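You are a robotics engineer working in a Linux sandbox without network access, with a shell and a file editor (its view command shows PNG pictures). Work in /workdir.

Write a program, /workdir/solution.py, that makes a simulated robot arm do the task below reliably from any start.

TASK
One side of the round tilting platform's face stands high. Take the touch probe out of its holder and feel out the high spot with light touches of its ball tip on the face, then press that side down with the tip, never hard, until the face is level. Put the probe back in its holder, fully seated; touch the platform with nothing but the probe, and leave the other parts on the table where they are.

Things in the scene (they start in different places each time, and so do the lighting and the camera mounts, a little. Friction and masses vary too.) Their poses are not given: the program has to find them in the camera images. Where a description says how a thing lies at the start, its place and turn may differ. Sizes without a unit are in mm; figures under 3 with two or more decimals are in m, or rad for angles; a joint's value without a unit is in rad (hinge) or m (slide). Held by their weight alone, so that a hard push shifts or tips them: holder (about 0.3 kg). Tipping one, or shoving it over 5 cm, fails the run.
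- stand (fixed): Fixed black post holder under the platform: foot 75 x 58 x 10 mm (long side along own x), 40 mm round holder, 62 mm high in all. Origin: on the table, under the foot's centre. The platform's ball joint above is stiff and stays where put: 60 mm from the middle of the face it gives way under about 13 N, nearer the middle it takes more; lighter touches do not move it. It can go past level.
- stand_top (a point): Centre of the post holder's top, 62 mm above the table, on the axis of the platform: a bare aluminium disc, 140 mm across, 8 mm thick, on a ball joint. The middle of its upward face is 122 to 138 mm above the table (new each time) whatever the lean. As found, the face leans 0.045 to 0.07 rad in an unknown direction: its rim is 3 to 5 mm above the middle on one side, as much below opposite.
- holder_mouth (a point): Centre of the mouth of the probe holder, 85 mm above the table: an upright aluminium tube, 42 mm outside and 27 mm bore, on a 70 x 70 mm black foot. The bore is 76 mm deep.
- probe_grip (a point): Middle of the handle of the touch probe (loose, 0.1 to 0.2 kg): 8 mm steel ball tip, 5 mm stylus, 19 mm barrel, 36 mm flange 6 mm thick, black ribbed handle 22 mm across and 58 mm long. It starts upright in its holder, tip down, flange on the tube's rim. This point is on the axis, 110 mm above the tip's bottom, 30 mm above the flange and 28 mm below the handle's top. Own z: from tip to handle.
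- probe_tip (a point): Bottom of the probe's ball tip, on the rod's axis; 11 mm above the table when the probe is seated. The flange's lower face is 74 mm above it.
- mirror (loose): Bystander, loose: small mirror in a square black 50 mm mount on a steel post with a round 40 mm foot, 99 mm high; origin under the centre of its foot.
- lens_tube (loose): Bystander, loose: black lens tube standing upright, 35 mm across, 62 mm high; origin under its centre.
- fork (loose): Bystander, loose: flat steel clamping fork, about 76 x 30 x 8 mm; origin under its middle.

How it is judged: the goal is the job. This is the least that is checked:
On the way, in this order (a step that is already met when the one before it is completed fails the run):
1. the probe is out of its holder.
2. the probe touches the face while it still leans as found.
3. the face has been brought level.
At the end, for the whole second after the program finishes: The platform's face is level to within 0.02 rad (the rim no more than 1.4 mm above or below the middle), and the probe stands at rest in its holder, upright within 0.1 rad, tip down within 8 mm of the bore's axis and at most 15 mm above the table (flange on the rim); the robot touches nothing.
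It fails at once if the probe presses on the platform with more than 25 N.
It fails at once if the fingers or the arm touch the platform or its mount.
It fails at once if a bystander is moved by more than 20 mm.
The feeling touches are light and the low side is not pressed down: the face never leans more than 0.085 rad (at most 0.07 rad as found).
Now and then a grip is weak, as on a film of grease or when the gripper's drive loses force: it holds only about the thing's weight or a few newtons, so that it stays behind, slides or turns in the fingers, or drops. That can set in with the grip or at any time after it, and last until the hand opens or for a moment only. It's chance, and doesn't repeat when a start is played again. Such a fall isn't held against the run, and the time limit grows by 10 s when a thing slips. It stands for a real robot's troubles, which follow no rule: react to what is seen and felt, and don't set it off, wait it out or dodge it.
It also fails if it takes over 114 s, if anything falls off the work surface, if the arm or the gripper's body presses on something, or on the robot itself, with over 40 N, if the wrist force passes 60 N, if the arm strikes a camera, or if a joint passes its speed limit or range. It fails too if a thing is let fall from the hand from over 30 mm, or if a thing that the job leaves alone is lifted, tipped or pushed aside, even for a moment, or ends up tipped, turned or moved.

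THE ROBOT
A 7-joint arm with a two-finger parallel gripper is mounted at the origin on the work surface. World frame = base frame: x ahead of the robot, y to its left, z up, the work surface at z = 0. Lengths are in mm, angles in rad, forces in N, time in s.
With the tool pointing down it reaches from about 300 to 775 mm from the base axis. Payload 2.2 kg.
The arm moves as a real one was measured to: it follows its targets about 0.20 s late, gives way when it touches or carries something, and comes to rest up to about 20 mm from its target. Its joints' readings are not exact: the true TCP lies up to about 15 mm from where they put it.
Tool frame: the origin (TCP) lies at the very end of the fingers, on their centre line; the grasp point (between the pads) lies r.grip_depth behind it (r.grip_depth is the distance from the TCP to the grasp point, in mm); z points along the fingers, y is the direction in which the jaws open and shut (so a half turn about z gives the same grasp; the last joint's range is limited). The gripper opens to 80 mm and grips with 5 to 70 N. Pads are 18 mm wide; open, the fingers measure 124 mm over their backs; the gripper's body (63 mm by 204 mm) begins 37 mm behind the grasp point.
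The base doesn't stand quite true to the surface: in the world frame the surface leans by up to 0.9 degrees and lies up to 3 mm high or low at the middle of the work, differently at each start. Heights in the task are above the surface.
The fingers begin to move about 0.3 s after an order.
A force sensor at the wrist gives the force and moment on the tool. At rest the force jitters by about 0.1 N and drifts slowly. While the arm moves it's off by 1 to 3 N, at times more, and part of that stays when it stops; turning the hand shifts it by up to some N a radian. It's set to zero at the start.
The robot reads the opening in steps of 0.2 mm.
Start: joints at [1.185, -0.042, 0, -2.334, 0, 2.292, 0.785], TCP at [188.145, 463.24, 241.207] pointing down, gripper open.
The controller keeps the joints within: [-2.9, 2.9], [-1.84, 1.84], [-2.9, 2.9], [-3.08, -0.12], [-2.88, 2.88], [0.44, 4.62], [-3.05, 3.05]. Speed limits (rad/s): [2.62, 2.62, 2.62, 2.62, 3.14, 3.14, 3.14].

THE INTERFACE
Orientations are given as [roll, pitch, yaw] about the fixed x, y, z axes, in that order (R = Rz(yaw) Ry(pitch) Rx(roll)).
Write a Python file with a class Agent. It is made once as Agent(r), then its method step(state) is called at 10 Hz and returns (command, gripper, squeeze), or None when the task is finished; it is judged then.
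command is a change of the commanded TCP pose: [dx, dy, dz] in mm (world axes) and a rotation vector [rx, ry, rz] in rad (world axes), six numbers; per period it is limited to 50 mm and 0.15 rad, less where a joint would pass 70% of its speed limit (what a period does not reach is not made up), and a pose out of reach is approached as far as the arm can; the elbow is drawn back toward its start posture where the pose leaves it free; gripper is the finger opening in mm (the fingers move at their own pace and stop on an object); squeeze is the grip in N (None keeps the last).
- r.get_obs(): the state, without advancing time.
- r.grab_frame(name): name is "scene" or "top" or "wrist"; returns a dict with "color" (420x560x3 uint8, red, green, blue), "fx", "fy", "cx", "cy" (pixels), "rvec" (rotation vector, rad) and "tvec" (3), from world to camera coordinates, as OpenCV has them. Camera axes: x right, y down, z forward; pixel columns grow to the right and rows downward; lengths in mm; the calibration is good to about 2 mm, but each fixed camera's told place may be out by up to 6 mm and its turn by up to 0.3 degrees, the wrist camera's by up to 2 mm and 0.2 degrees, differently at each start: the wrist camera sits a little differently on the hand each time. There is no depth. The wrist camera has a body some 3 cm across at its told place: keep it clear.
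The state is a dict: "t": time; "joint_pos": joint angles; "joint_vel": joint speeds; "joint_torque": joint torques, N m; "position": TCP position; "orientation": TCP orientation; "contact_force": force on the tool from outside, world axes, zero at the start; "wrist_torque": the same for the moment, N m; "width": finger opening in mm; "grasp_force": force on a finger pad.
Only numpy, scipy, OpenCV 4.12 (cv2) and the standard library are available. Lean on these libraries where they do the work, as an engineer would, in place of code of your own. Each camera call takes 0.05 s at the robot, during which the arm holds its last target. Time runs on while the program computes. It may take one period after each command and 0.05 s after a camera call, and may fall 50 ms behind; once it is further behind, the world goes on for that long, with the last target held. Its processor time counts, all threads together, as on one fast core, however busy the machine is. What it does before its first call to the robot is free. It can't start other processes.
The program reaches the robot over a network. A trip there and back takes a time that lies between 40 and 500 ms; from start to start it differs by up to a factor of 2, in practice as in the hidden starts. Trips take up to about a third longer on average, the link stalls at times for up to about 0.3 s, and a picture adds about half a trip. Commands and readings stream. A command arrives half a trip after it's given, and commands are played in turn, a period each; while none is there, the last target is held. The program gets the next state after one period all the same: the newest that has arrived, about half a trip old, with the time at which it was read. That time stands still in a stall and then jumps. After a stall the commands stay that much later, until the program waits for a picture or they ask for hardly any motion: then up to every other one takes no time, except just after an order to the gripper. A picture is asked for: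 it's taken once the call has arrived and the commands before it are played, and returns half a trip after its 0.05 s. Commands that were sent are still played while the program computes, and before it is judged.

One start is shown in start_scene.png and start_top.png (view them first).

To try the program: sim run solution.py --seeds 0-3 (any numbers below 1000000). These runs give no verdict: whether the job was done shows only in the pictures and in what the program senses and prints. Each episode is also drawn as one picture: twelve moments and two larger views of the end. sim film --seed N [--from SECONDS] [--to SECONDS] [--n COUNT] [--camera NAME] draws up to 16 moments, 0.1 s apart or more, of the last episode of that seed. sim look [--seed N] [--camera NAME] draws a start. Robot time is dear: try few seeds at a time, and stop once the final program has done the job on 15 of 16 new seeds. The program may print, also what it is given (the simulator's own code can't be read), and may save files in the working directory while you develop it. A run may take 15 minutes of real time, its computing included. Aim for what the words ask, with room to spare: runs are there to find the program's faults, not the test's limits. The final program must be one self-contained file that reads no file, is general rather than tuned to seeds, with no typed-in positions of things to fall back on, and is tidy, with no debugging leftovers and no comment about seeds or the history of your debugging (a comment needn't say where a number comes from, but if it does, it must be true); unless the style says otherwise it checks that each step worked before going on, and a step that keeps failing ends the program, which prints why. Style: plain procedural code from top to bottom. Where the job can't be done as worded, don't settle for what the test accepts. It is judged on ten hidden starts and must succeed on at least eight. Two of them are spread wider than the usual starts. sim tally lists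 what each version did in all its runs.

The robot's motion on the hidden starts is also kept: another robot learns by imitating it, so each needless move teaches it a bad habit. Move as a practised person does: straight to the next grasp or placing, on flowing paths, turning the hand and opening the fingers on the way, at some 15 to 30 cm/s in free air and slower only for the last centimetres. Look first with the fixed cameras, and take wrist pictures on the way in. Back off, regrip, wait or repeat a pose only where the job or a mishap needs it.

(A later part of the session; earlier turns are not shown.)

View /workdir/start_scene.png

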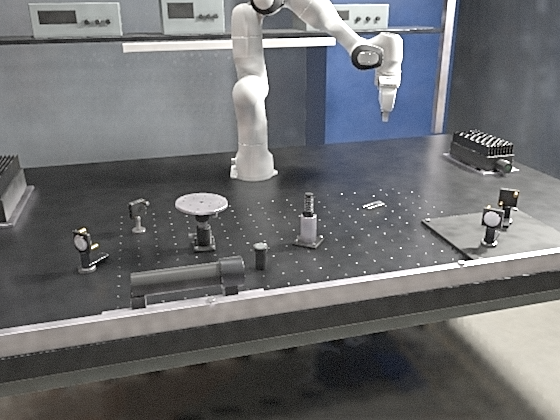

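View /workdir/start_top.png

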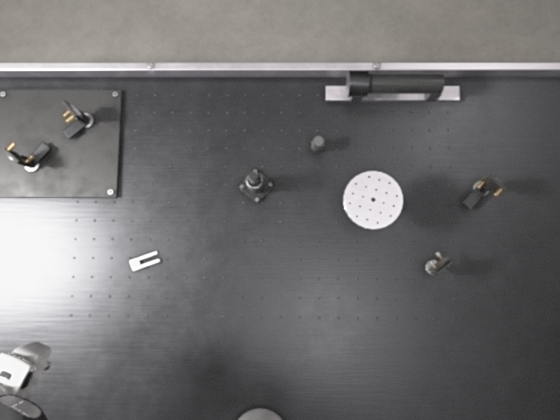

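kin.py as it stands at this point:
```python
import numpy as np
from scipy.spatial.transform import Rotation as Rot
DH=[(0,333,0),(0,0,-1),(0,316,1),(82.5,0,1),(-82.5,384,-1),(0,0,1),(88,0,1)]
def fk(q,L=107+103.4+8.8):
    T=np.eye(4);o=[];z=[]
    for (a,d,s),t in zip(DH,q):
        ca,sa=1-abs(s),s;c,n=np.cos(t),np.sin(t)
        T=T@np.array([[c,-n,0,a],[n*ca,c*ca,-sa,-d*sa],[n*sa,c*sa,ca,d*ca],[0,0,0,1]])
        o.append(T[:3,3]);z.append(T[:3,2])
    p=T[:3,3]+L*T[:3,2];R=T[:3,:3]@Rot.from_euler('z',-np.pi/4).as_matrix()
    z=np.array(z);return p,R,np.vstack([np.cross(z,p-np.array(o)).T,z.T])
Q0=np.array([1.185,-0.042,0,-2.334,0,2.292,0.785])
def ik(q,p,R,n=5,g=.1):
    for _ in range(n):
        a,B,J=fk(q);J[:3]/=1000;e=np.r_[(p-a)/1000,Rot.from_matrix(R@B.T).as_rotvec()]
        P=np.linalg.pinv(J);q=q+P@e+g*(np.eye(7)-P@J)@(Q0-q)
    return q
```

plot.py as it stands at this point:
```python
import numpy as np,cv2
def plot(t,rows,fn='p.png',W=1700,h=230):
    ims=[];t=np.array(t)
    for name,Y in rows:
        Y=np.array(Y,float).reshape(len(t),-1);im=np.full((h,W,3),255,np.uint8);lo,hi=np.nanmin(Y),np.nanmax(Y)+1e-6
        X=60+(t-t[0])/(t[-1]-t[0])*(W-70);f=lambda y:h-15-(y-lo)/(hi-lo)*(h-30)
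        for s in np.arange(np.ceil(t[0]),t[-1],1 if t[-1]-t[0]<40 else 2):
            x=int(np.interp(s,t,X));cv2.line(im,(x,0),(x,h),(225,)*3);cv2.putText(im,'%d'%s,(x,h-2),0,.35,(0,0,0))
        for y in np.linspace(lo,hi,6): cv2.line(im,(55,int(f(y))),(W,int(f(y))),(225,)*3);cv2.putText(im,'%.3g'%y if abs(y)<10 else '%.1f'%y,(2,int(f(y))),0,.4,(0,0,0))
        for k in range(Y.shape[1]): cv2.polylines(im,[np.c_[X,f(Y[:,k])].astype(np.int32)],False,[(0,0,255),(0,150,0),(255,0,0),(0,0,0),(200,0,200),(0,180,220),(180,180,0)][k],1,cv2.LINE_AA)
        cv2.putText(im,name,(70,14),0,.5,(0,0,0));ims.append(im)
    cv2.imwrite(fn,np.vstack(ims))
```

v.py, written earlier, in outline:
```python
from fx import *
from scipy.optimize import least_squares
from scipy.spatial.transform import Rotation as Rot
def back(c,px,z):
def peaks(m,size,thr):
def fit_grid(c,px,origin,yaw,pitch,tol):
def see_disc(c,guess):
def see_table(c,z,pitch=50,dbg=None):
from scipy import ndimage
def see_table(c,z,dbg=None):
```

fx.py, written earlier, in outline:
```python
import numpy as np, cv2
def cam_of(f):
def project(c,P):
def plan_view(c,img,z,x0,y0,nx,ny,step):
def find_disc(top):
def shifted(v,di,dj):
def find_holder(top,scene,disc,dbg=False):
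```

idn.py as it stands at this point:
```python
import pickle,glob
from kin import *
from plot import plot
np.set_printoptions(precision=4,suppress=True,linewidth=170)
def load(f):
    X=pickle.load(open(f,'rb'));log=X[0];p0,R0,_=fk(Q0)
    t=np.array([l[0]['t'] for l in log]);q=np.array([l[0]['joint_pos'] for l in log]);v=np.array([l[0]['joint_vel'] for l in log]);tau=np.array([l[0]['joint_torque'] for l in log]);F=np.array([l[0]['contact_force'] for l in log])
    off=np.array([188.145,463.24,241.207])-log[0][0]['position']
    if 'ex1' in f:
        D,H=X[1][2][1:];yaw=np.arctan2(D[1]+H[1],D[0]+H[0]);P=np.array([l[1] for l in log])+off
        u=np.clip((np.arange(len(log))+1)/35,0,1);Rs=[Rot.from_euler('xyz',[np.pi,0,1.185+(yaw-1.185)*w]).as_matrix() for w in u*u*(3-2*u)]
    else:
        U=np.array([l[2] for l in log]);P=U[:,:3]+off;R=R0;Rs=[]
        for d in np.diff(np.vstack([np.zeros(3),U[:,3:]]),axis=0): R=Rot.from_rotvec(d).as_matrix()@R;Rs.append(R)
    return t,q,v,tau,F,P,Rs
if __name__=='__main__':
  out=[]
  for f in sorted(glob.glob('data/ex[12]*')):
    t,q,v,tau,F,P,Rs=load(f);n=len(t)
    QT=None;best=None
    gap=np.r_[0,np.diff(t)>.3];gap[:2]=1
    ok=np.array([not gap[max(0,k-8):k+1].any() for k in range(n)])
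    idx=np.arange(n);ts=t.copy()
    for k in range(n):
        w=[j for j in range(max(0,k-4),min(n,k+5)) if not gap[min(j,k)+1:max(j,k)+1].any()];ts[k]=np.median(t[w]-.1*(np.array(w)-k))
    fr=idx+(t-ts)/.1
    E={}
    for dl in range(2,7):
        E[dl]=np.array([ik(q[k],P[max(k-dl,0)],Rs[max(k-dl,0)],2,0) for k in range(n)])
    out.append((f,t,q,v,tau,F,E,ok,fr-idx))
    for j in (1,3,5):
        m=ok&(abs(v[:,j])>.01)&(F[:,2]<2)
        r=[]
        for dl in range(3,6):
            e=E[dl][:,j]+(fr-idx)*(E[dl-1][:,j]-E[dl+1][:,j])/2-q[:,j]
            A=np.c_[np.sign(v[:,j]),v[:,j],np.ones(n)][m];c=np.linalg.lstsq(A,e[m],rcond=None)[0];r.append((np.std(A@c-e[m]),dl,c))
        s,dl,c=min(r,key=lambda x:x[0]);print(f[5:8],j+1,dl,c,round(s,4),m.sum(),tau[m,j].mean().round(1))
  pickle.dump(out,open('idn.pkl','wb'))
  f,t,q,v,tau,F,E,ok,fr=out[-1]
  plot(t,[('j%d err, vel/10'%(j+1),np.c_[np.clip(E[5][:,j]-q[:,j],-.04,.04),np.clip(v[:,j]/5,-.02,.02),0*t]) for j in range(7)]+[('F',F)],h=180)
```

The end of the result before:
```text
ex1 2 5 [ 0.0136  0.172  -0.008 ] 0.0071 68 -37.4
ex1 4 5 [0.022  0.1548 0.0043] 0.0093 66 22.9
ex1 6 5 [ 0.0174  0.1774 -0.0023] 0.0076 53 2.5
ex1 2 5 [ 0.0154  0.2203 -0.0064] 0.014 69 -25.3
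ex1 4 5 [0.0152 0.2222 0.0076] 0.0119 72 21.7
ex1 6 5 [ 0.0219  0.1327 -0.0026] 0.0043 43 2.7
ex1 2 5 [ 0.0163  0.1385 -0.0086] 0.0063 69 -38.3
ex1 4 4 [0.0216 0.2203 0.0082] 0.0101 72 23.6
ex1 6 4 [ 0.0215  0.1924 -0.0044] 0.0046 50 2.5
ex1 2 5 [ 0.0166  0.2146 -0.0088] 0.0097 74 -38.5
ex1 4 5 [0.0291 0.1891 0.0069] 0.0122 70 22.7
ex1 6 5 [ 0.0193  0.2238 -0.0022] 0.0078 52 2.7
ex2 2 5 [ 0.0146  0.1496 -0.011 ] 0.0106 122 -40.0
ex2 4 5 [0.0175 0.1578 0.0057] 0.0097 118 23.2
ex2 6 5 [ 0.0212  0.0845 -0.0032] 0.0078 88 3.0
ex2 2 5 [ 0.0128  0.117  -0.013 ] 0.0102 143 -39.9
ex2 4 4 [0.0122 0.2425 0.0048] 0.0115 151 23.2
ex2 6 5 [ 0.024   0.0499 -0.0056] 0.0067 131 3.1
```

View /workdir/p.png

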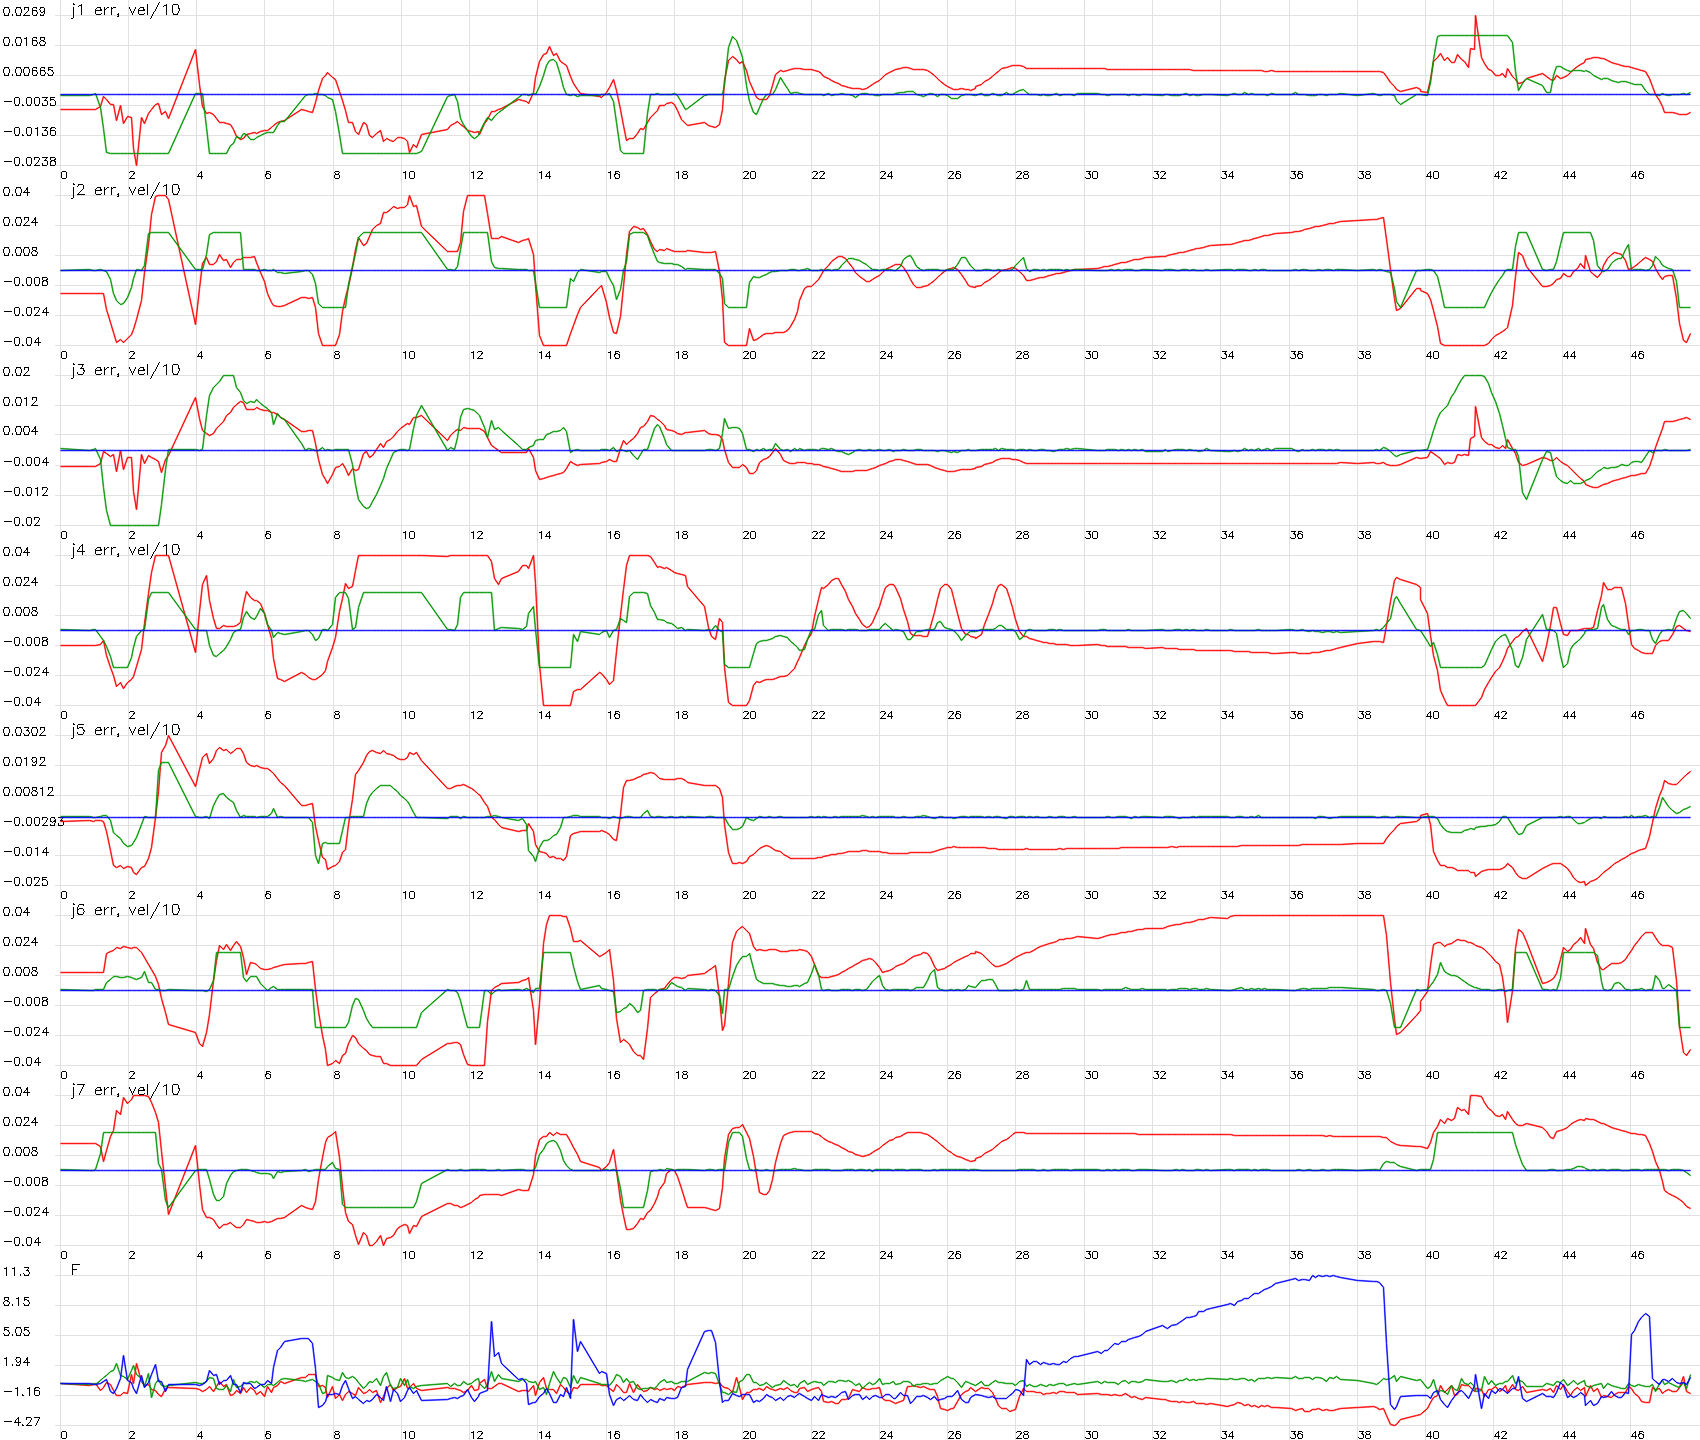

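```bash
cd /workdir; cat > idn2.py <<'E'
import pickle
from kin import *
from plot import plot
np.set_printoptions(precision=3,suppress=True,linewidth=170)
def grav(q):
    T=np.eye(4);Ts=[]
    for (a,d,s),t in zip(DH,q):
        ca,sa=1-abs(s),s;c,n=np.cos(t),np.sin(t)
        T=T@np.array([[c,-n,0,a/1e3],[n*ca,c*ca,-sa,-d*sa/1e3],[n*sa,c*sa,ca,d*ca/1e3],[0,0,0,1]]);Ts.append(T)
    Y=np.zeros((7,28))
    for i in range(7):
        for j in range(i+1):
            z=Ts[j][:3,2];Y[j,4*i]=np.cross(z,Ts[i][:3,3]-Ts[j][:3,3])[2];Y[j,4*i+1:4*i+4]=np.cross(z,Ts[i][:3,:3].T)[:,2]
    return Y
out=pickle.load(open('idn.pkl','rb'))
for L in (107,160,219):
  A=[];b=[];meta=[]
  for r,(f,t,q,v,tau,F,E,ok,fr) in enumerate(out):
    for k in range(10,len(t)):
        if not ok[k] or abs(E[3][k]-E[5][k]).max()>.004: continue
        e=E[4][k]-q[k];J=fk(q[k],L)[2];J[:3]/=1e3;Jv,Jw=J[:3],J[3:]
        off=np.zeros((7,6*7));off[:,r*7:r*7+7]=np.eye(7)
        A.append(np.c_[np.diag(e),Jv.T@Jv@e,Jw.T@Jw@e,Jv.T@Jv@v[k],np.diag(v[k]),grav(q[k]),off][[1,3,5]]);b.append(tau[k][[1,3,5]])
  A=np.vstack(A);b=np.concatenate(b);c=np.linalg.lstsq(A,b,rcond=1e-9)[0];print(L,len(b),np.std((A@c-b).reshape(-1,3),0),c[:17])
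E
python3 idn2.py
```

```text
107 1191 [0.099 0.086 0.03 ] [  0.     30.008  -0.     23.515  -0.     26.181   0.    399.105  12.349 -51.691   0.     -6.8     0.     -5.528  -0.     -3.16   -0.   ]
160 1191 [0.1   0.096 0.048] [  0.     36.69   -0.     21.514   0.     27.672   0.    388.865   8.307 -49.584   0.     -7.575   0.     -5.336  -0.     -2.859   0.   ]
219 1191 [0.103 0.118 0.083] [  0.     44.284  -0.     19.683  -0.     29.196   0.    375.129   2.481 -47.4    -0.     -8.481  -0.     -5.17   -0.     -2.582   0.   ]
```

```bash
cd /workdir; cat > idn3.py <<'E'
exec(open('idn2.py').read().split('for L in')[0])
KQ=np.array([40,30,50,25,35,25,10.]);KX=np.array([400,400,400,15,15,15.])
for f,t,q,v,tau,F,E,ok,fr in out:
    G=np.array([grav(x) for x in q]);acc=np.gradient(v,axis=0)*10;res=[]
    for j in range(7):
        m=(abs(v[:,j])>.008)&(F[:,2]<1.5)&ok
        if 'ex2' in f: m&=(t>9)&(t<t[-1]-3)
        U,s,_=np.linalg.svd(G[m,j],full_matrices=False);U=U[:,s>.02*s[0]+1e-6][:,:4]
        A=np.c_[np.sign(v[m,j]),v[m,j],acc[m,j],np.ones(m.sum()),U];c=np.linalg.lstsq(A,tau[m,j],rcond=1e-3)[0];res.append([c[0],c[1],np.std(A@c-tau[m,j])])
    print(f[5:8],*np.array(res).T)
    S=[]
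    for k in range(len(t)):
        J=fk(q[k],107)[2];J[:3]/=1e3;K=np.diag(KQ)+J.T@(KX[:,None]*J);Dm=np.diag([4,6,5,5,3,2,1.])+J.T@(np.array([50,50,50,2,2,2])[:,None]*J)
        S.append(K@(E[4][k]-q[k])-Dm@v[k])
    S=np.array(S)
    for j in (1,3,5):
        m=(abs(v[:,j])>.004)&(abs(v[:,j])<.1)&(F[:,2]<1.5)&ok&(abs(E[3]-E[5]).max(1)<.02)
        print('    j',j+1,[(round(np.median(S[m&(v[:,j]*s>0),j]),2),(m&(v[:,j]*s>0)).sum()) for s in (1,-1)],'start',S[0,j].round(2), 'arm',np.median([fk(x)[2][2,j] for x in q[m]]).round())
E
python3 idn3.py 2>&1 | sed 's/np.float64//g;s/np.int64//g'
```

```text
ex1 [0.618 1.307 0.428 0.827 0.847 0.589 0.35 ] [ 0.693 -0.049  0.422  0.069 -0.061 -0.125 -0.021] [0.388 0.224 0.293 0.134 0.01  0.022 0.008]
    j 2 [((-1.17), (16)), ((-3.34), (7))] start -0.9 arm -639.0
    j 4 [((2.51), (7)), ((0.9), (9))] start 0.69 arm 444.0
    j 6 [((1.04), (9)), ((-0.24), (11))] start 0.25 arm 88.0
ex1 [0.797 0.794 0.481 0.814 0.837 0.586 0.361] [-1.087  0.768  3.5    0.05  -0.256  0.121  0.067] [0.192 0.339 0.135 0.083 0.005 0.019 0.01 ]
    j 2 [((-0.65), (25)), ((-1.93), (2))] start -0.92 arm -465.0
    j 4 [((2.48), (14)), ((0.83), (6))] start 0.84 arm 427.0
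    j 6 [((1.08), (7)), ((-0.3), (5))] start 0.29 arm 83.0
ex1 [0.689 0.992 0.671 0.856 0.822 0.593 0.382] [ 1.054  0.648  4.03   0.031 -0.396 -0.1   -0.049] [0.216 0.152 0.122 0.103 0.006 0.014 0.009]
    j 2 [((-1.32), (30)), ((-3.23), (3))] start -0.84 arm -681.0
    j 4 [((2.57), (25)), ((0.98), (5))] start 0.82 arm 462.0
    j 6 [((1.04), (7)), ((-0.24), (14))] start 0.26 arm 88.0
ex1 [0.656 1.339 0.663 0.897 0.846 0.586 0.352] [ 0.567 -0.345 -1.88  -0.22  -0.046 -0.097 -0.037] [0.389 0.255 0.252 0.133 0.008 0.022 0.007]
    j 2 [((-1.61), (8)), ((-3.33), (17))] start -0.95 arm -636.0
    j 4 [((2.57), (2)), ((0.82), (39))] start 0.76 arm 451.0
    j 6 [((1.05), (12)), ((-0.26), (11))] start 0.27 arm 83.0
ex2 [0.818 0.975 0.482 0.857 0.85  0.587 0.367] [ 0.669  1.782  7.168  0.178 -0.618  0.193 -0.042] [0.271 0.355 0.356 0.27  0.009 0.052 0.006]
    j 2 [((-1.98), (28)), ((-4.3), (10))] start -1.19 arm -643.0
    j 4 [((3.13), (34)), ((1.24), (19))] start 0.25 arm 451.0
    j 6 [((1.11), (29)), ((0.04), (3))] start 0.36 arm 90.0
ex2 [0.8   0.822 0.593 0.957 0.841 0.609 0.366] [ 0.697  1.957  5.354  0.036 -0.462 -0.02  -0.021] [0.218 0.535 0.211 0.276 0.006 0.041 0.005]
    j 2 [((-2.13), (45)), ((-4.39), (7))] start -1.23 arm -638.0
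    j 4 [((3.22), (36)), ((1.46), (35))] start 0.32 arm 448.0
    j 6 [((1.17), (57)), ((-0.2), (2))] start 0.45 arm 89.0
```

```bash
cd /workdir; cat > v2.py <<'E'
from v import *
def table_pts(c,z,mode):
    s=1.;n=560;mid=back(c,np.array([[280,190.]]),z)[0];x0,y0=mid[0]-280,mid[1]-280
    v=plan_view(c,np.log(c['gray']+15),z,x0,y0,n,n,s)
    rad=np.hypot(*np.mgrid[-7:8,-7:8])
    a=np.clip(3.5-rad,0,1);b=(1-a)*(rad<6.5);k=(a/a.sum()-b/b.sum()).astype(np.float32)
    v=cv2.GaussianBlur(v,(0,0),.6)
    row=np.float32([[1,1,1,1,0,0,0,0,0,0,0,0,0,1,1,1,1]])/8
    if mode==0:
        lin=cv2.filter2D(v,-1,k);m=abs(lin)
    else:
        sh=[np.roll(v,d,1) for d in (-9,-7,-5,5,7,9)]
        dev=v-np.median(sh,0) if mode!=4 else v-cv2.filter2D(v,-1,row)
        lin=cv2.filter2D(dev,-1,k)
        if mode in(1,4): m=abs(lin)
        if mode==2: m=cv2.filter2D(np.minimum(abs(dev),.1),-1,k)
        if mode==3: m=abs(cv2.filter2D(np.clip(dev,-.15,.06),-1,k))
    noise=np.sqrt(cv2.filter2D(m*m,-1,(lambda r:((r>8)&(r<15))/((r>8)&(r<15)).sum())(np.hypot(*np.mgrid[-15:16,-15:16])).astype(np.float32)).clip(1e-6))
    ij,h=peaks(m,15,.012);I,J=np.round(ij).astype(int).T;snr=h/noise[I,J]
    W=np.c_[x0+ij[:,0]*s,y0+ij[:,1]*s,np.full(len(ij),z)];px=project(c,W)
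    ok=(px>8).all(1)&(px<[552,412]).all(1)&(snr>3.5)&(h<.35)
    return W[ok],px[ok],snr[ok],lin[I,J][ok],mid
def table2(c,z,mode,dark=False):
    W,px,snr,lin,mid=table_pts(c,z,mode)
    d=(W[:,0]-mid[0])+1j*(W[:,1]-mid[1])
    T=(np.arange(.94,1.061,.01)[:,None]*np.exp(-1j*np.arange(-.05,.051,.01))).ravel()
    q=T[:,None]*d*2*np.pi/50;a,b=np.exp(1j*q.real).sum(1),np.exp(1j*q.imag).sum(1);k=np.argmax(abs(a)+abs(b))
    o=(np.angle(a[k])+1j*np.angle(b[k]))*50/2/np.pi/T[k]
    o=c['eye']+(mid+[o.real,o.imag,0]-c['eye'])*abs(T[k])
    r=fit_grid(c,px,o,-np.angle(T[k]),50,(6,3,2));r['all']=px
    i=[np.argmin(np.linalg.norm(px-p,axis=1)) for p in r['px']];r['snr']=snr[i];r['lin']=lin[i]
    return r
E
cat > t4.py <<'E'
import pickle,glob,time
from v2 import *
np.set_printoptions(precision=4,suppress=True,linewidth=200)
runs=[]
for f in sorted(glob.glob('data/ex[12]*')):
    X=pickle.load(open(f,'rb'));fr=X[1]
    if 'ex1' in f: D=fr[2][1];w=[x for x in fr if x[0]=='wrist'][3:]
    else: D=X[2][0];w=[x for x in fr if x[3] in('disc','touch','press')][:6]
    C=[cam_of(x[1]) for x in w];o=see_disc(C[0],D)['o'];runs.append([(c,see_disc(c,o)['slope']) for c in C])
for mode in range(5):
    print('mode',mode);R=[];t0=time.process_time()
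    for run in runs:
        T=[table2(c,5,mode) for c,d in run];rel=np.array([d-t['slope'] for (c,d),t in zip(run,T)])
        print('  ',rel.mean(0),np.hypot(*rel.mean(0)).round(4),rel.std(0,ddof=1),[int(t['n']) for t in T],[len(t['all']) for t in T],np.mean([t['rms'] for t in T]).round(2))
        R+=[np.c_[t['res'],t['snr'],t['lin']] for t in T]
    R=np.vstack(R);print('  time',(time.process_time()-t0)/28)
    for nm,m in(('dark',R[:,3]<0),('bright',R[:,3]>0)):
        print('  ',nm,[(int((m&(R[:,2]>a)&(R[:,2]<b)).sum()),R[m&(R[:,2]>a)&(R[:,2]<b),:2].std(0).round(2),R[m&(R[:,2]>a)&(R[:,2]<b),:2].mean(0).round(2)) for a,b in((0,6),(6,12),(12,999))])
E
python3 t4.py 2>&1 | sed 's/array//g'
```

```text
/workdir/v.py:25: RuntimeWarning: invalid value encountered in sqrt
  return dict(o=p[3:],slope=-n[:2]/n[2],n=ok.sum(),rms=rms,sd=np.sqrt(np.diag(cov))[:2],px=px[ok],res=s.fun.reshape(-1,2),yaw=p[2])
numpy/_core/_methods.py:222: RuntimeWarning: Degrees of freedom <= 0 for slice
  ret = _var(a, axis=axis, dtype=dtype, out=out, ddof=ddof,
numpy/_core/_methods.py:180: RuntimeWarning: invalid value encountered in divide
  arrmean = um.true_divide(arrmean, div, out=arrmean,
numpy/_core/_methods.py:211: RuntimeWarning: invalid value encountered in divide
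  ret = um.true_divide(
/workdir/t4.py:18: RuntimeWarning: Mean of empty slice.
  print('  ',nm,[(int((m&(R[:,2]>a)&(R[:,2]<b)).sum()),R[m&(R[:,2]>a)&(R[:,2]<b),:2].std(0).round(2),R[m&(R[:,2]>a)&(R[:,2]<b),:2].mean(0).round(2)) for a,b in((0,6),(6,12),(12,999))])
numpy/_core/_methods.py:136: RuntimeWarning: invalid value encountered in divide
  ret = um.true_divide(
mode 0
   [-0.0018 -0.0516] 0.0516 [0.0064 0.0013] [32, 28, 33, 30] [58, 43, 49, 56] 0.78
   [-0.05    0.0215] 0.0545 [0.0135 0.0041] [21, 26, 15, 12] [53, 54, 35, 37] 0.82
   [-0.061   0.0071] 0.0614 [0.0101 0.0011] [33, 33, 33, 32] [56, 55, 67, 55] 0.55
   [-0.0312  0.0506] 0.0594 [0.0023 0.0029] [45, 37, 38, 41] [59, 47, 56, 57] 0.67
   [ 0.0126 -0.021 ] 0.0245 [0.0238 0.0661] [32, 33, 24, 22, 25, 25] [59, 45, 43, 49, 47, 49] 0.79
   [-0.0486  0.0068] 0.0491 [0.0455 0.0025] [35, 34, 27, 29, 18, 20] [66, 56, 58, 55, 46, 48] 0.56
  time 0.1777992007857143
   dark [(72, ([0.95, 0.78]), ([-0.38, -0.05])), (239, ([0.8 , 0.61]), ([-0.36,  0.08])), (209, ([0.49, 0.43]), ([-0.15,  0.02]))]
   bright [(41, ([0.9 , 0.66]), ([0.67, 0.09])), (117, ([0.79, 0.56]), ([ 0.69, -0.11])), (135, ([0.53, 0.42]), ([0.28, 0.03]))]
mode 1
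   [-0.0003 -0.0514] 0.0514 [0.0078 0.0012] [32, 29, 35, 28] [64, 54, 56, 55] 0.75
   [-0.0468  0.0146] 0.049 [0.0093 0.0043] [21, 24, 15, 15] [51, 47, 41, 43] 0.82
   [-0.0595  0.0072] 0.0599 [0.0093 0.0009] [35, 33, 33, 34] [58, 62, 58, 56] 0.54
   [-0.0316  0.051 ] 0.06 [0.0024 0.0024] [45, 39, 43, 40] [61, 52, 61, 60] 0.69
   [ 0.0135 -0.022 ] 0.0258 [0.0248 0.066 ] [30, 35, 22, 20, 27, 26] [60, 51, 42, 44, 51, 49] 0.79
   [-0.0482  0.0083] 0.0489 [0.0463 0.0018] [34, 33, 29, 28, 19, 21] [62, 56, 58, 61, 35, 40] 0.58
  time 0.2396504782142857
   dark [(57, ([0.94, 0.68]), ([-0.13,  0.05])), (247, ([0.78, 0.65]), ([-0.35,  0.04])), (215, ([0.61, 0.5 ]), ([-0.21,  0.03]))]
   bright [(53, ([0.85, 0.61]), ([0.44, 0.05])), (157, ([0.69, 0.51]), ([ 0.49, -0.08])), (96, ([0.61, 0.43]), ([0.33, 0.01]))]
mode 2
   [-0.0021 -0.0498] 0.0499 [0.0082 0.0032] [34, 33, 38, 35] [105, 90, 109, 125] 0.77
   [-0.0336  0.0235] 0.041 [0.0188 0.0134] [23, 26, 14, 14] [118, 97, 123, 113] 0.88
   [-0.0635  0.0086] 0.0641 [0.0065 0.0017] [39, 34, 31, 36] [111, 92, 107, 98] 0.52
   [-0.0329  0.0511] 0.0608 [0.0013 0.0011] [41, 39, 42, 42] [113, 114, 116, 105] 0.72
   [ 0.0115 -0.0191] 0.0223 [0.0232 0.0671] [38, 36, 30, 24, 30, 28] [103, 66, 86, 104, 97, 107] 0.78
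   [-0.0475  0.009 ] 0.0484 [0.0449 0.0025] [39, 41, 27, 31, 24, 23] [109, 76, 106, 91, 82, 77] 0.6
  time 0.2990949251428572
   dark [(75, ([0.85, 0.61]), ([-0.27,  0.02])), (221, ([0.67, 0.65]), ([-0.2 , -0.04])), (287, ([0.57, 0.51]), ([-0.24,  0.1 ]))]
   bright [(82, ([0.83, 0.8 ]), ([0.3 , 0.18])), (165, ([0.79, 0.64]), ([ 0.46, -0.06])), (62, ([0.8 , 0.58]), ([0.71, 0.01]))]
mode 3
   [-0.0049 -0.0485] 0.0487 [0.0065 0.0049] [28, 32, 28, 24] [79, 76, 84, 71] 0.81
   [-0.0355  0.0185] 0.0401 [0.0142 0.0047] [22, 24, 7, 13] [67, 68, 61, 67] 0.74
   [-0.0609  0.0082] 0.0615 [0.0094 0.001 ] [34, 33, 33, 33] [79, 80, 75, 75] 0.55
   [-0.0268  0.049 ] 0.0558 [0.0068 0.0024] [31, 32, 22, 25] [82, 73, 87, 84] 0.79
   [ 0.0062 -0.0195] 0.0205 [0.027  0.0669] [35, 35, 25, 23, 22, 25] [85, 58, 62, 66, 68, 70] 0.78
   [-0.0484  0.008 ] 0.0491 [0.0467 0.0023] [36, 34, 30, 29, 21, 24] [81, 68, 73, 80, 55, 62] 0.61
  time 0.28080586985714284
   dark [(85, ([0.98, 0.78]), ([-0.21, -0.17])), (292, ([0.79, 0.59]), ([-0.32,  0.04])), (222, ([0.52, 0.42]), ([-0.05,  0.07]))]
   bright [(94, ([0.83, 0.69]), ([ 0.68, -0.07])), (67, ([0.71, 0.48]), ([ 0.65, -0.05])), (0, ([nan, nan]), ([nan, nan]))]
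mode 4
   [-0.0018 -0.0521] 0.0522 [0.008 0.001] [30, 30, 35, 28] [59, 51, 52, 51] 0.76
   [-0.0449  0.0132] 0.0468 [0.0094 0.0031] [20, 24, 14, 13] [49, 42, 46, 42] 0.79
   [-0.0599  0.0075] 0.0604 [0.0099 0.0012] [34, 32, 32, 34] [61, 53, 59, 54] 0.56
   [-0.0311  0.0507] 0.0595 [0.0022 0.0025] [45, 38, 42, 39] [56, 50, 57, 57] 0.72
   [ 0.013  -0.0217] 0.0253 [0.0233 0.0674] [29, 34, 24, 18, 27, 25] [52, 46, 40, 41, 51, 48] 0.78
   [-0.0481  0.0072] 0.0487 [0.0468 0.0031] [33, 33, 25, 27, 19, 21] [53, 56, 54, 56, 33, 43] 0.57
  time 0.1721642476785714
   dark [(53, ([0.92, 0.65]), ([-0.14, -0.06])), (266, ([0.76, 0.64]), ([-0.32,  0.05])), (184, ([0.65, 0.5 ]), ([-0.23,  0.02]))]
   bright [(49, ([0.89, 0.61]), ([0.4 , 0.11])), (195, ([0.71, 0.51]), ([ 0.45, -0.05])), (58, ([0.61, 0.41]), ([ 0.32, -0.07]))]
```

```bash
cd /workdir; cat > v3.py <<'E'
from fx import *
from v import peaks
from scipy.optimize import least_squares
from scipy.spatial.transform import Rotation as Rot
def rays(c,px): return np.c_[px,np.ones(len(px))]@np.linalg.inv(c['K']).T@c['R']
def on_plane(eye,ray,p):
    R=Rot.from_rotvec(p[:3]).as_matrix();e,r=(eye-p[3:6])@R,ray@R
    return e[...,:2]-r[:,:2]*(e[...,2]/r[:,2])[:,None]
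def fit_lattice(eye,ray,p,pitch,gates,noise,glint=None,w=None):
    p=np.r_[p,0,0];g=np.zeros(len(ray)) if glint is None else glint;w=np.ones(len(ray)) if w is None else w
    for gate in gates:
        L=on_plane(eye,ray,p)-g[:,None]*p[6:];G=np.round(L/pitch)*pitch;ok=np.linalg.norm(L-G,axis=1)<gate
        f=lambda p:np.r_[((on_plane(eye,ray,p)-g[:,None]*p[6:]-G)*w[:,None])[ok].ravel()/noise,p[6:]/1.]
        s=least_squares(f,p,loss='soft_l1',x_scale=[.01]*3+[1]*5);p=s.x
    return p[:6],ok,np.sqrt(np.mean(s.fun**2))*noise,p[6:],np.sqrt(np.diag(np.linalg.inv(s.jac.T@s.jac)))[:2]
def slope(p):
    n=Rot.from_rotvec(p[:3]).apply([0,0,1]);return -n[:2]/n[2]
def disc3(c,p):
    s=.5;x0,y0=p[3]-100,p[4]-100
    v=np.log(plan_view(c,c['gray'],p[5],x0,y0,400,400,s)+10)
    ij,h=peaks(cv2.GaussianBlur(v,(0,0),6)-cv2.GaussianBlur(v,(0,0),3),15,.06)
    W=np.c_[x0+ij[:,0]*s,y0+ij[:,1]*s,np.full(len(ij),p[5])];px=project(c,W);r=np.linalg.norm(W-p[3:],axis=1)
    a=np.linspace(0,6.28,12,endpoint=False);ring=np.array([v[(ij[:,0]+11*np.cos(t)).astype(int).clip(0,399),(ij[:,1]+11*np.sin(t)).astype(int).clip(0,399)] for t in a])
    ok=(r>15)&(r<64)&(px>8).all(1)&(px<[552,412]).all(1)&(np.ptp(ring,axis=0)<.25)
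    return fit_lattice(c['eye'],W[ok]-c['eye'],p,25,(6,1.5,.4),.05)
def anchored(c,p,p0):
    A=(Rot.from_rotvec(p0[:3])*Rot.from_rotvec(p[:3]).inv()).as_matrix()
    R=c['R']@A.T;eye=p0[3:]+A@(c['eye']-p[3:])
    return dict(c,R=R,eye=eye,t=-R@eye)
E
cat > t5.py <<'E'
import pickle,glob,time
from v2 import *
from v3 import *
np.set_printoptions(precision=4,suppress=True,linewidth=200)
def dense(C,p0,tp):
    s=1.;n=600;x0,y0=p0[3]-330,p0[4]-300
    X,Y=np.meshgrid(x0+np.arange(n),y0+np.arange(n),indexing='ij');B=[];Ms=[]
    for c in C:
        g=np.log(c['gray']+15);m=np.zeros(g.shape,np.uint8);m[6:335,6:-6]=1
        a=np.linspace(0,6.28,40);cv2.fillPoly(m,[project(c,p0[3:]+np.c_[80*np.cos(a),80*np.sin(a),0*a]).astype(np.int32)],0);m[215:,215:365]=0
        m&=cv2.morphologyEx(cv2.medianBlur(g,5),cv2.MORPH_GRADIENT,np.ones((17,17)))<.3
        b=cv2.GaussianBlur(g,(0,0),1)-cv2.GaussianBlur(g,(0,0),3);b=b/np.sqrt(cv2.GaussianBlur(b*b,(0,0),8)+.006**2);B.append(b);Ms.append(m)
    def warp(x,I,it=cv2.INTER_LINEAR):
        P=np.stack([X,Y,x[2]+x[0]*(X-p0[3])+x[1]*(Y-p0[4])],-1)
        return [cv2.remap(b,project(c,P).astype(np.float32),None,it) for b,c in zip(I,C)]
    x=np.r_[slope(tp),tp[5]+slope(tp)@(p0[3:5]-tp[3:5])];M=warp(x,Ms,cv2.INTER_NEAREST)
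    def f(x):
        w=warp(x,B);return np.concatenate([(w[i]-w[j])[(M[i]&M[j])>0] for i in range(len(C)) for j in range(i)]).astype(float)
    for it in range(25):
        r=f(x);J=np.array([(f(x+d)-f(x-d))/2 for d in np.diag([.003,.003,.5])]).T
        x=x-1.5*np.linalg.lstsq(J,r,rcond=None)[0]*[.003,.003,.5]
    return x
for f in sorted(glob.glob('data/ex[12]*')):
    X=pickle.load(open(f,'rb'));fr=X[1]
    if 'ex1' in f: D=fr[2][1];w=[x for x in fr if x[0]=='wrist'][3:]
    else: D=X[2][0];w=[x for x in fr if x[3] in('disc','touch','press')][:5]
    C=[cam_of(x[1]) for x in w];d=see_disc(C[0],D);p0=disc3(C[0],np.r_[0,0,d['yaw'],d['o']])[0]
    F=[disc3(c,p0) for c in C];print([(int(f[1].sum()),f[2].round(3),f[4]) for f in F])
    C=[anchored(c,f[0],p0) for c,f in zip(C,F)]
    t=table2(C[0],5,0);tp=np.r_[0,0,t['yaw'],t['o']]
    for mode in (0,4,2):
        E=[];R=[];G=[];N=[]
        for c in C:
            W,px,snr,lin,_=table_pts(c,tp[5],mode);ok=np.linalg.norm(on_plane(c['eye'],W-c['eye'],p0),axis=1)>76
            R+=list((W-c['eye'])[ok]);E+=[c['eye']]*ok.sum();G+=list(lin[ok]>0);N+=list(snr[ok])
        for gl in (0,1):
            r=fit_lattice(np.array(E),np.array(R),tp,50,(5,2.5,2),.4,np.array(G)*gl*1.,np.minimum(np.array(N)/10,1.3));rel=slope(p0)-slope(r[0])
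            print('   ',mode,gl,rel,np.hypot(*rel).round(4),r[1].sum(),r[2].round(2),r[3],r[4])
    x=dense(C,p0,r[0]);rel=slope(p0)-x[:2];print('    dense',rel,np.hypot(*rel).round(4),x[2]-r[0][5]-slope(r[0])@(p0[3:5]-r[0][3:5]),p0[5]-x[2])
E
python3 t5.py 2>&1 | sed 's/array//g;s/np.float64//g'
```

```text
[(20, (0.023), ([0.0011, 0.0011])), (20, (0.025), ([0.0007, 0.0007])), (20, (0.019), ([0.0011, 0.0011])), (20, (0.023), ([0.0011, 0.0011]))]
    0 0 [ 0.0006 -0.051 ] 0.051 120 0.73 [0. 0.] [0.0006 0.0008]
    0 1 [-0.0012 -0.0459] 0.0459 141 0.57 [-0.1614  2.3645] [0.0007 0.0008]
    4 0 [ 0.0006 -0.0519] 0.0519 121 0.76 [0. 0.] [0.0007 0.0008]
    4 1 [-0.0019 -0.0462] 0.0462 145 0.62 [-0.189   2.5947] [0.0007 0.0009]
    2 0 [ 0.0008 -0.0508] 0.0508 139 0.75 [0. 0.] [0.0007 0.0008]
    2 1 [-0.0018 -0.0466] 0.0466 154 0.64 [-0.2952  2.217 ] [0.0007 0.0009]
    dense [ 0.0042 -0.0471] 0.0473 -0.5624337890488004 122.53982503092831
[(20, (0.027), ([0.0013, 0.0014])), (20, (0.032), ([0.0008, 0.0009])), (19, (0.017), ([0.0013, 0.0012])), (20, (0.024), ([0.0013, 0.0013]))]
    0 0 [-0.0488  0.0195] 0.0525 71 0.67 [0. 0.] [0.001  0.0019]
    0 1 [-0.0542  0.0293] 0.0616 92 0.52 [0.1682 2.7234] [0.0008 0.0013]
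    4 0 [-0.0487  0.0176] 0.0518 72 0.71 [0. 0.] [0.0009 0.0017]
    4 1 [-0.0544  0.029 ] 0.0617 91 0.53 [0.0849 2.9201] [0.0008 0.0013]
    2 0 [-0.0495  0.0182] 0.0527 79 0.66 [0. 0.] [0.0009 0.0018]
    2 1 [-0.0529  0.0285] 0.0601 93 0.57 [0.1565 2.4656] [0.001  0.0015]
    dense [-0.0428  0.0267] 0.0505 -0.8101790820202599 131.02742039782092
[(20, (0.022), ([0.0013, 0.0014])), (19, (0.025), ([0.0009, 0.0008])), (18, (0.019), ([0.0012, 0.0011])), (20, (0.023), ([0.0014, 0.0014]))]
    0 0 [-0.0643  0.0076] 0.0647 128 0.49 [0. 0.] [0.0006 0.0008]
    0 1 [-0.0643  0.0078] 0.0647 134 0.47 [-0.0315  1.9921] [0.0006 0.0008]
    4 0 [-0.064   0.0075] 0.0644 126 0.42 [0. 0.] [0.0007 0.0009]
    4 1 [-0.0635  0.0075] 0.0639 133 0.42 [0.4561 1.9294] [0.0007 0.0009]
    2 0 [-0.065   0.0079] 0.0654 133 0.49 [0. 0.] [0.0006 0.0007]
    2 1 [-0.0642  0.0071] 0.0646 138 0.51 [1.4351 0.8747] [0.0006 0.0007]
    dense [-0.06   0.009] 0.0607 -1.2651710888662662 131.72466821169698
[(20, (0.029), ([0.0011, 0.0011])), (20, (0.028), ([0.0007, 0.0008])), (20, (0.032), ([0.001, 0.001])), (20, (0.027), ([0.0013, 0.0012]))]
    0 0 [-0.034   0.0495] 0.0601 161 0.67 [0. 0.] [0.0005 0.0006]
    0 1 [-0.0327  0.0499] 0.0596 165 0.52 [0.2509 1.3723] [0.0004 0.0005]
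    4 0 [-0.0342  0.0494] 0.0601 161 0.68 [0. 0.] [0.0005 0.0007]
    4 1 [-0.0329  0.0495] 0.0595 165 0.5 [0.154  1.4833] [0.0004 0.0005]
    2 0 [-0.0338  0.0497] 0.0601 157 0.6 [0. 0.] [0.0007 0.0008]
    2 1 [-0.0324  0.0506] 0.0601 162 0.54 [0.0207 1.2445] [0.0006 0.0007]
    dense [-0.032   0.0495] 0.059 -0.703602418619835 125.02009393393087
[(20, (0.023), ([0.0013, 0.0013])), (8, (0.03), ([0.0014, 0.0022])), (20, (0.023), ([0.0013, 0.0012])), (20, (0.018), ([0.001, 0.001])), (17, (0.022), ([0.001 , 0.0009]))]
    0 0 [ 0.0027 -0.0489] 0.0489 130 0.65 [0. 0.] [0.0005 0.0006]
    0 1 [ 0.0001 -0.0445] 0.0445 166 0.59 [-0.337   2.6582] [0.0006 0.0007]
    4 0 [ 0.0024 -0.049 ] 0.0491 121 0.77 [0. 0.] [0.0006 0.0006]
    4 1 [-0.0017 -0.0461] 0.0461 163 0.67 [-0.3247  3.1534] [0.0006 0.0007]
    2 0 [ 0.0029 -0.0481] 0.0482 150 0.72 [0. 0.] [0.0006 0.0006]
    2 1 [-0.0001 -0.0462] 0.0462 182 0.65 [-0.3418  2.5432] [0.0006 0.0008]
    dense [ 0.0064 -0.0463] 0.0467 -1.205475484025052 123.43618831711663
[(18, (0.027), ([0.0016, 0.0016])), (10, (0.025), ([0.0014, 0.0017])), (19, (0.019), ([0.0013, 0.0013])), (19, (0.021), ([0.0013, 0.0012])), (17, (0.02), ([0.0017, 0.0017]))]
    0 0 [-0.0656  0.0084] 0.0661 136 0.51 [0. 0.] [0.0006 0.0008]
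    0 1 [-0.066   0.0089] 0.0666 148 0.5 [-0.4245  2.4431] [0.0006 0.0008]
    4 0 [-0.0653  0.0086] 0.0658 132 0.47 [0. 0.] [0.0006 0.0009]
    4 1 [-0.0649  0.0086] 0.0655 141 0.46 [0.0371 2.2761] [0.0006 0.0009]
    2 0 [-0.0649  0.0092] 0.0656 146 0.55 [0. 0.] [0.0006 0.0008]
    2 1 [-0.065   0.0091] 0.0657 152 0.53 [-0.6642  2.6152] [0.0006 0.0008]
    dense [-0.0607  0.0097] 0.0615 -1.421595397193063 131.79164747570996
```

```bash
cd /workdir; cat > t6.py <<'E'
import pickle,glob,time
from v2 import *
from v3 import *
np.set_printoptions(precision=4,suppress=True,linewidth=200)
O=[];I=[]
for f in sorted(glob.glob('data/ex[12]*')):
    X=pickle.load(open(f,'rb'));fr=X[1]
    if 'ex1' in f: D=fr[2][1];w=[x for x in fr if x[0]=='wrist'][3:]
    else: D=X[2][0];w=[x for x in fr if x[3] in('disc','touch','after')]
    C=[cam_of(x[1]) for x in w];d=see_disc(C[0],D);p0=disc3(C[0],np.r_[0,0,d['yaw'],d['o']])[0]
    for c in C:
        p=disc3(c,p0)[0]
        s=.5;x0,y0=p[3]-100,p[4]-100
        v=np.log(plan_view(c,c['gray'],p[5],x0,y0,400,400,s)+10)
        ij,h=peaks(cv2.GaussianBlur(v,(0,0),6)-cv2.GaussianBlur(v,(0,0),3),15,.06)
        W=np.c_[x0+ij[:,0]*s,y0+ij[:,1]*s,np.full(len(ij),p[5])];px=project(c,W)
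        L=on_plane(c['eye'],W-c['eye'],p);G=np.round(L/25)*25;r=np.linalg.norm(G,axis=1);ok=(np.linalg.norm(L-G,axis=1)<.12)&(r>10)&(r<60)
        if ok.sum()>12: O.append(np.c_[G[ok],0*r[ok]].astype(np.float32));I.append(px[ok].astype(np.float32))
K=c['K'];print(K,len(O))
B=cv2.CALIB_USE_INTRINSIC_GUESS|cv2.CALIB_ZERO_TANGENT_DIST|cv2.CALIB_FIX_K2|cv2.CALIB_FIX_K3
for fl in (B,B|cv2.CALIB_FIX_K1|cv2.CALIB_FIX_ASPECT_RATIO,B|cv2.CALIB_FIX_K1|cv2.CALIB_FIX_FOCAL_LENGTH|cv2.CALIB_FIX_PRINCIPAL_POINT):
    r=cv2.calibrateCameraExtended(O,I,(560,420),K.copy(),np.zeros(5),flags=fl);print(r[0],r[1][[0,1,0,1],[0,1,2,2]],r[2].ravel(),r[5].ravel()[:5])
# enlarged table holes
X=pickle.load(open(sorted(glob.glob('data/ex2*'))[0],'rb'));im=[x for x in X[1] if x[3]=='grasp'][0][1]['color']
g=cv2.cvtColor(im,cv2.COLOR_RGB2GRAY).astype(np.float32);g=np.clip(128+4*(g-cv2.GaussianBlur(g,(0,0),12)),0,255)
cv2.imwrite('m.png',cv2.resize(g,None,fx=3,fy=3,interpolation=cv2.INTER_CUBIC).clip(0,255).astype(np.uint8))
E
python3 t6.py
```

View /workdir/m.png

```text
[[420.3386   0.     278.1178]
 [  0.     420.3386 211.94  ]
 [  0.       0.       1.    ]] 24
0.06770384986315135 [446.9615 441.664  277.9569 235.5301] [-0.0001  0.      0.      0.      0.    ] [9.7257 7.8707 0.1    8.2461 0.0004]
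0.06851087914386132 [417.8113 417.8113 277.9851 211.0697] [0. 0. 0. 0. 0.] [0.     1.8841 0.0997 0.758  0.    ]
0.06877559583119652 [420.3386 420.3386 278.1178 211.94  ] [0. 0. 0. 0. 0.] [0. 0. 0. 0. 0.]
```

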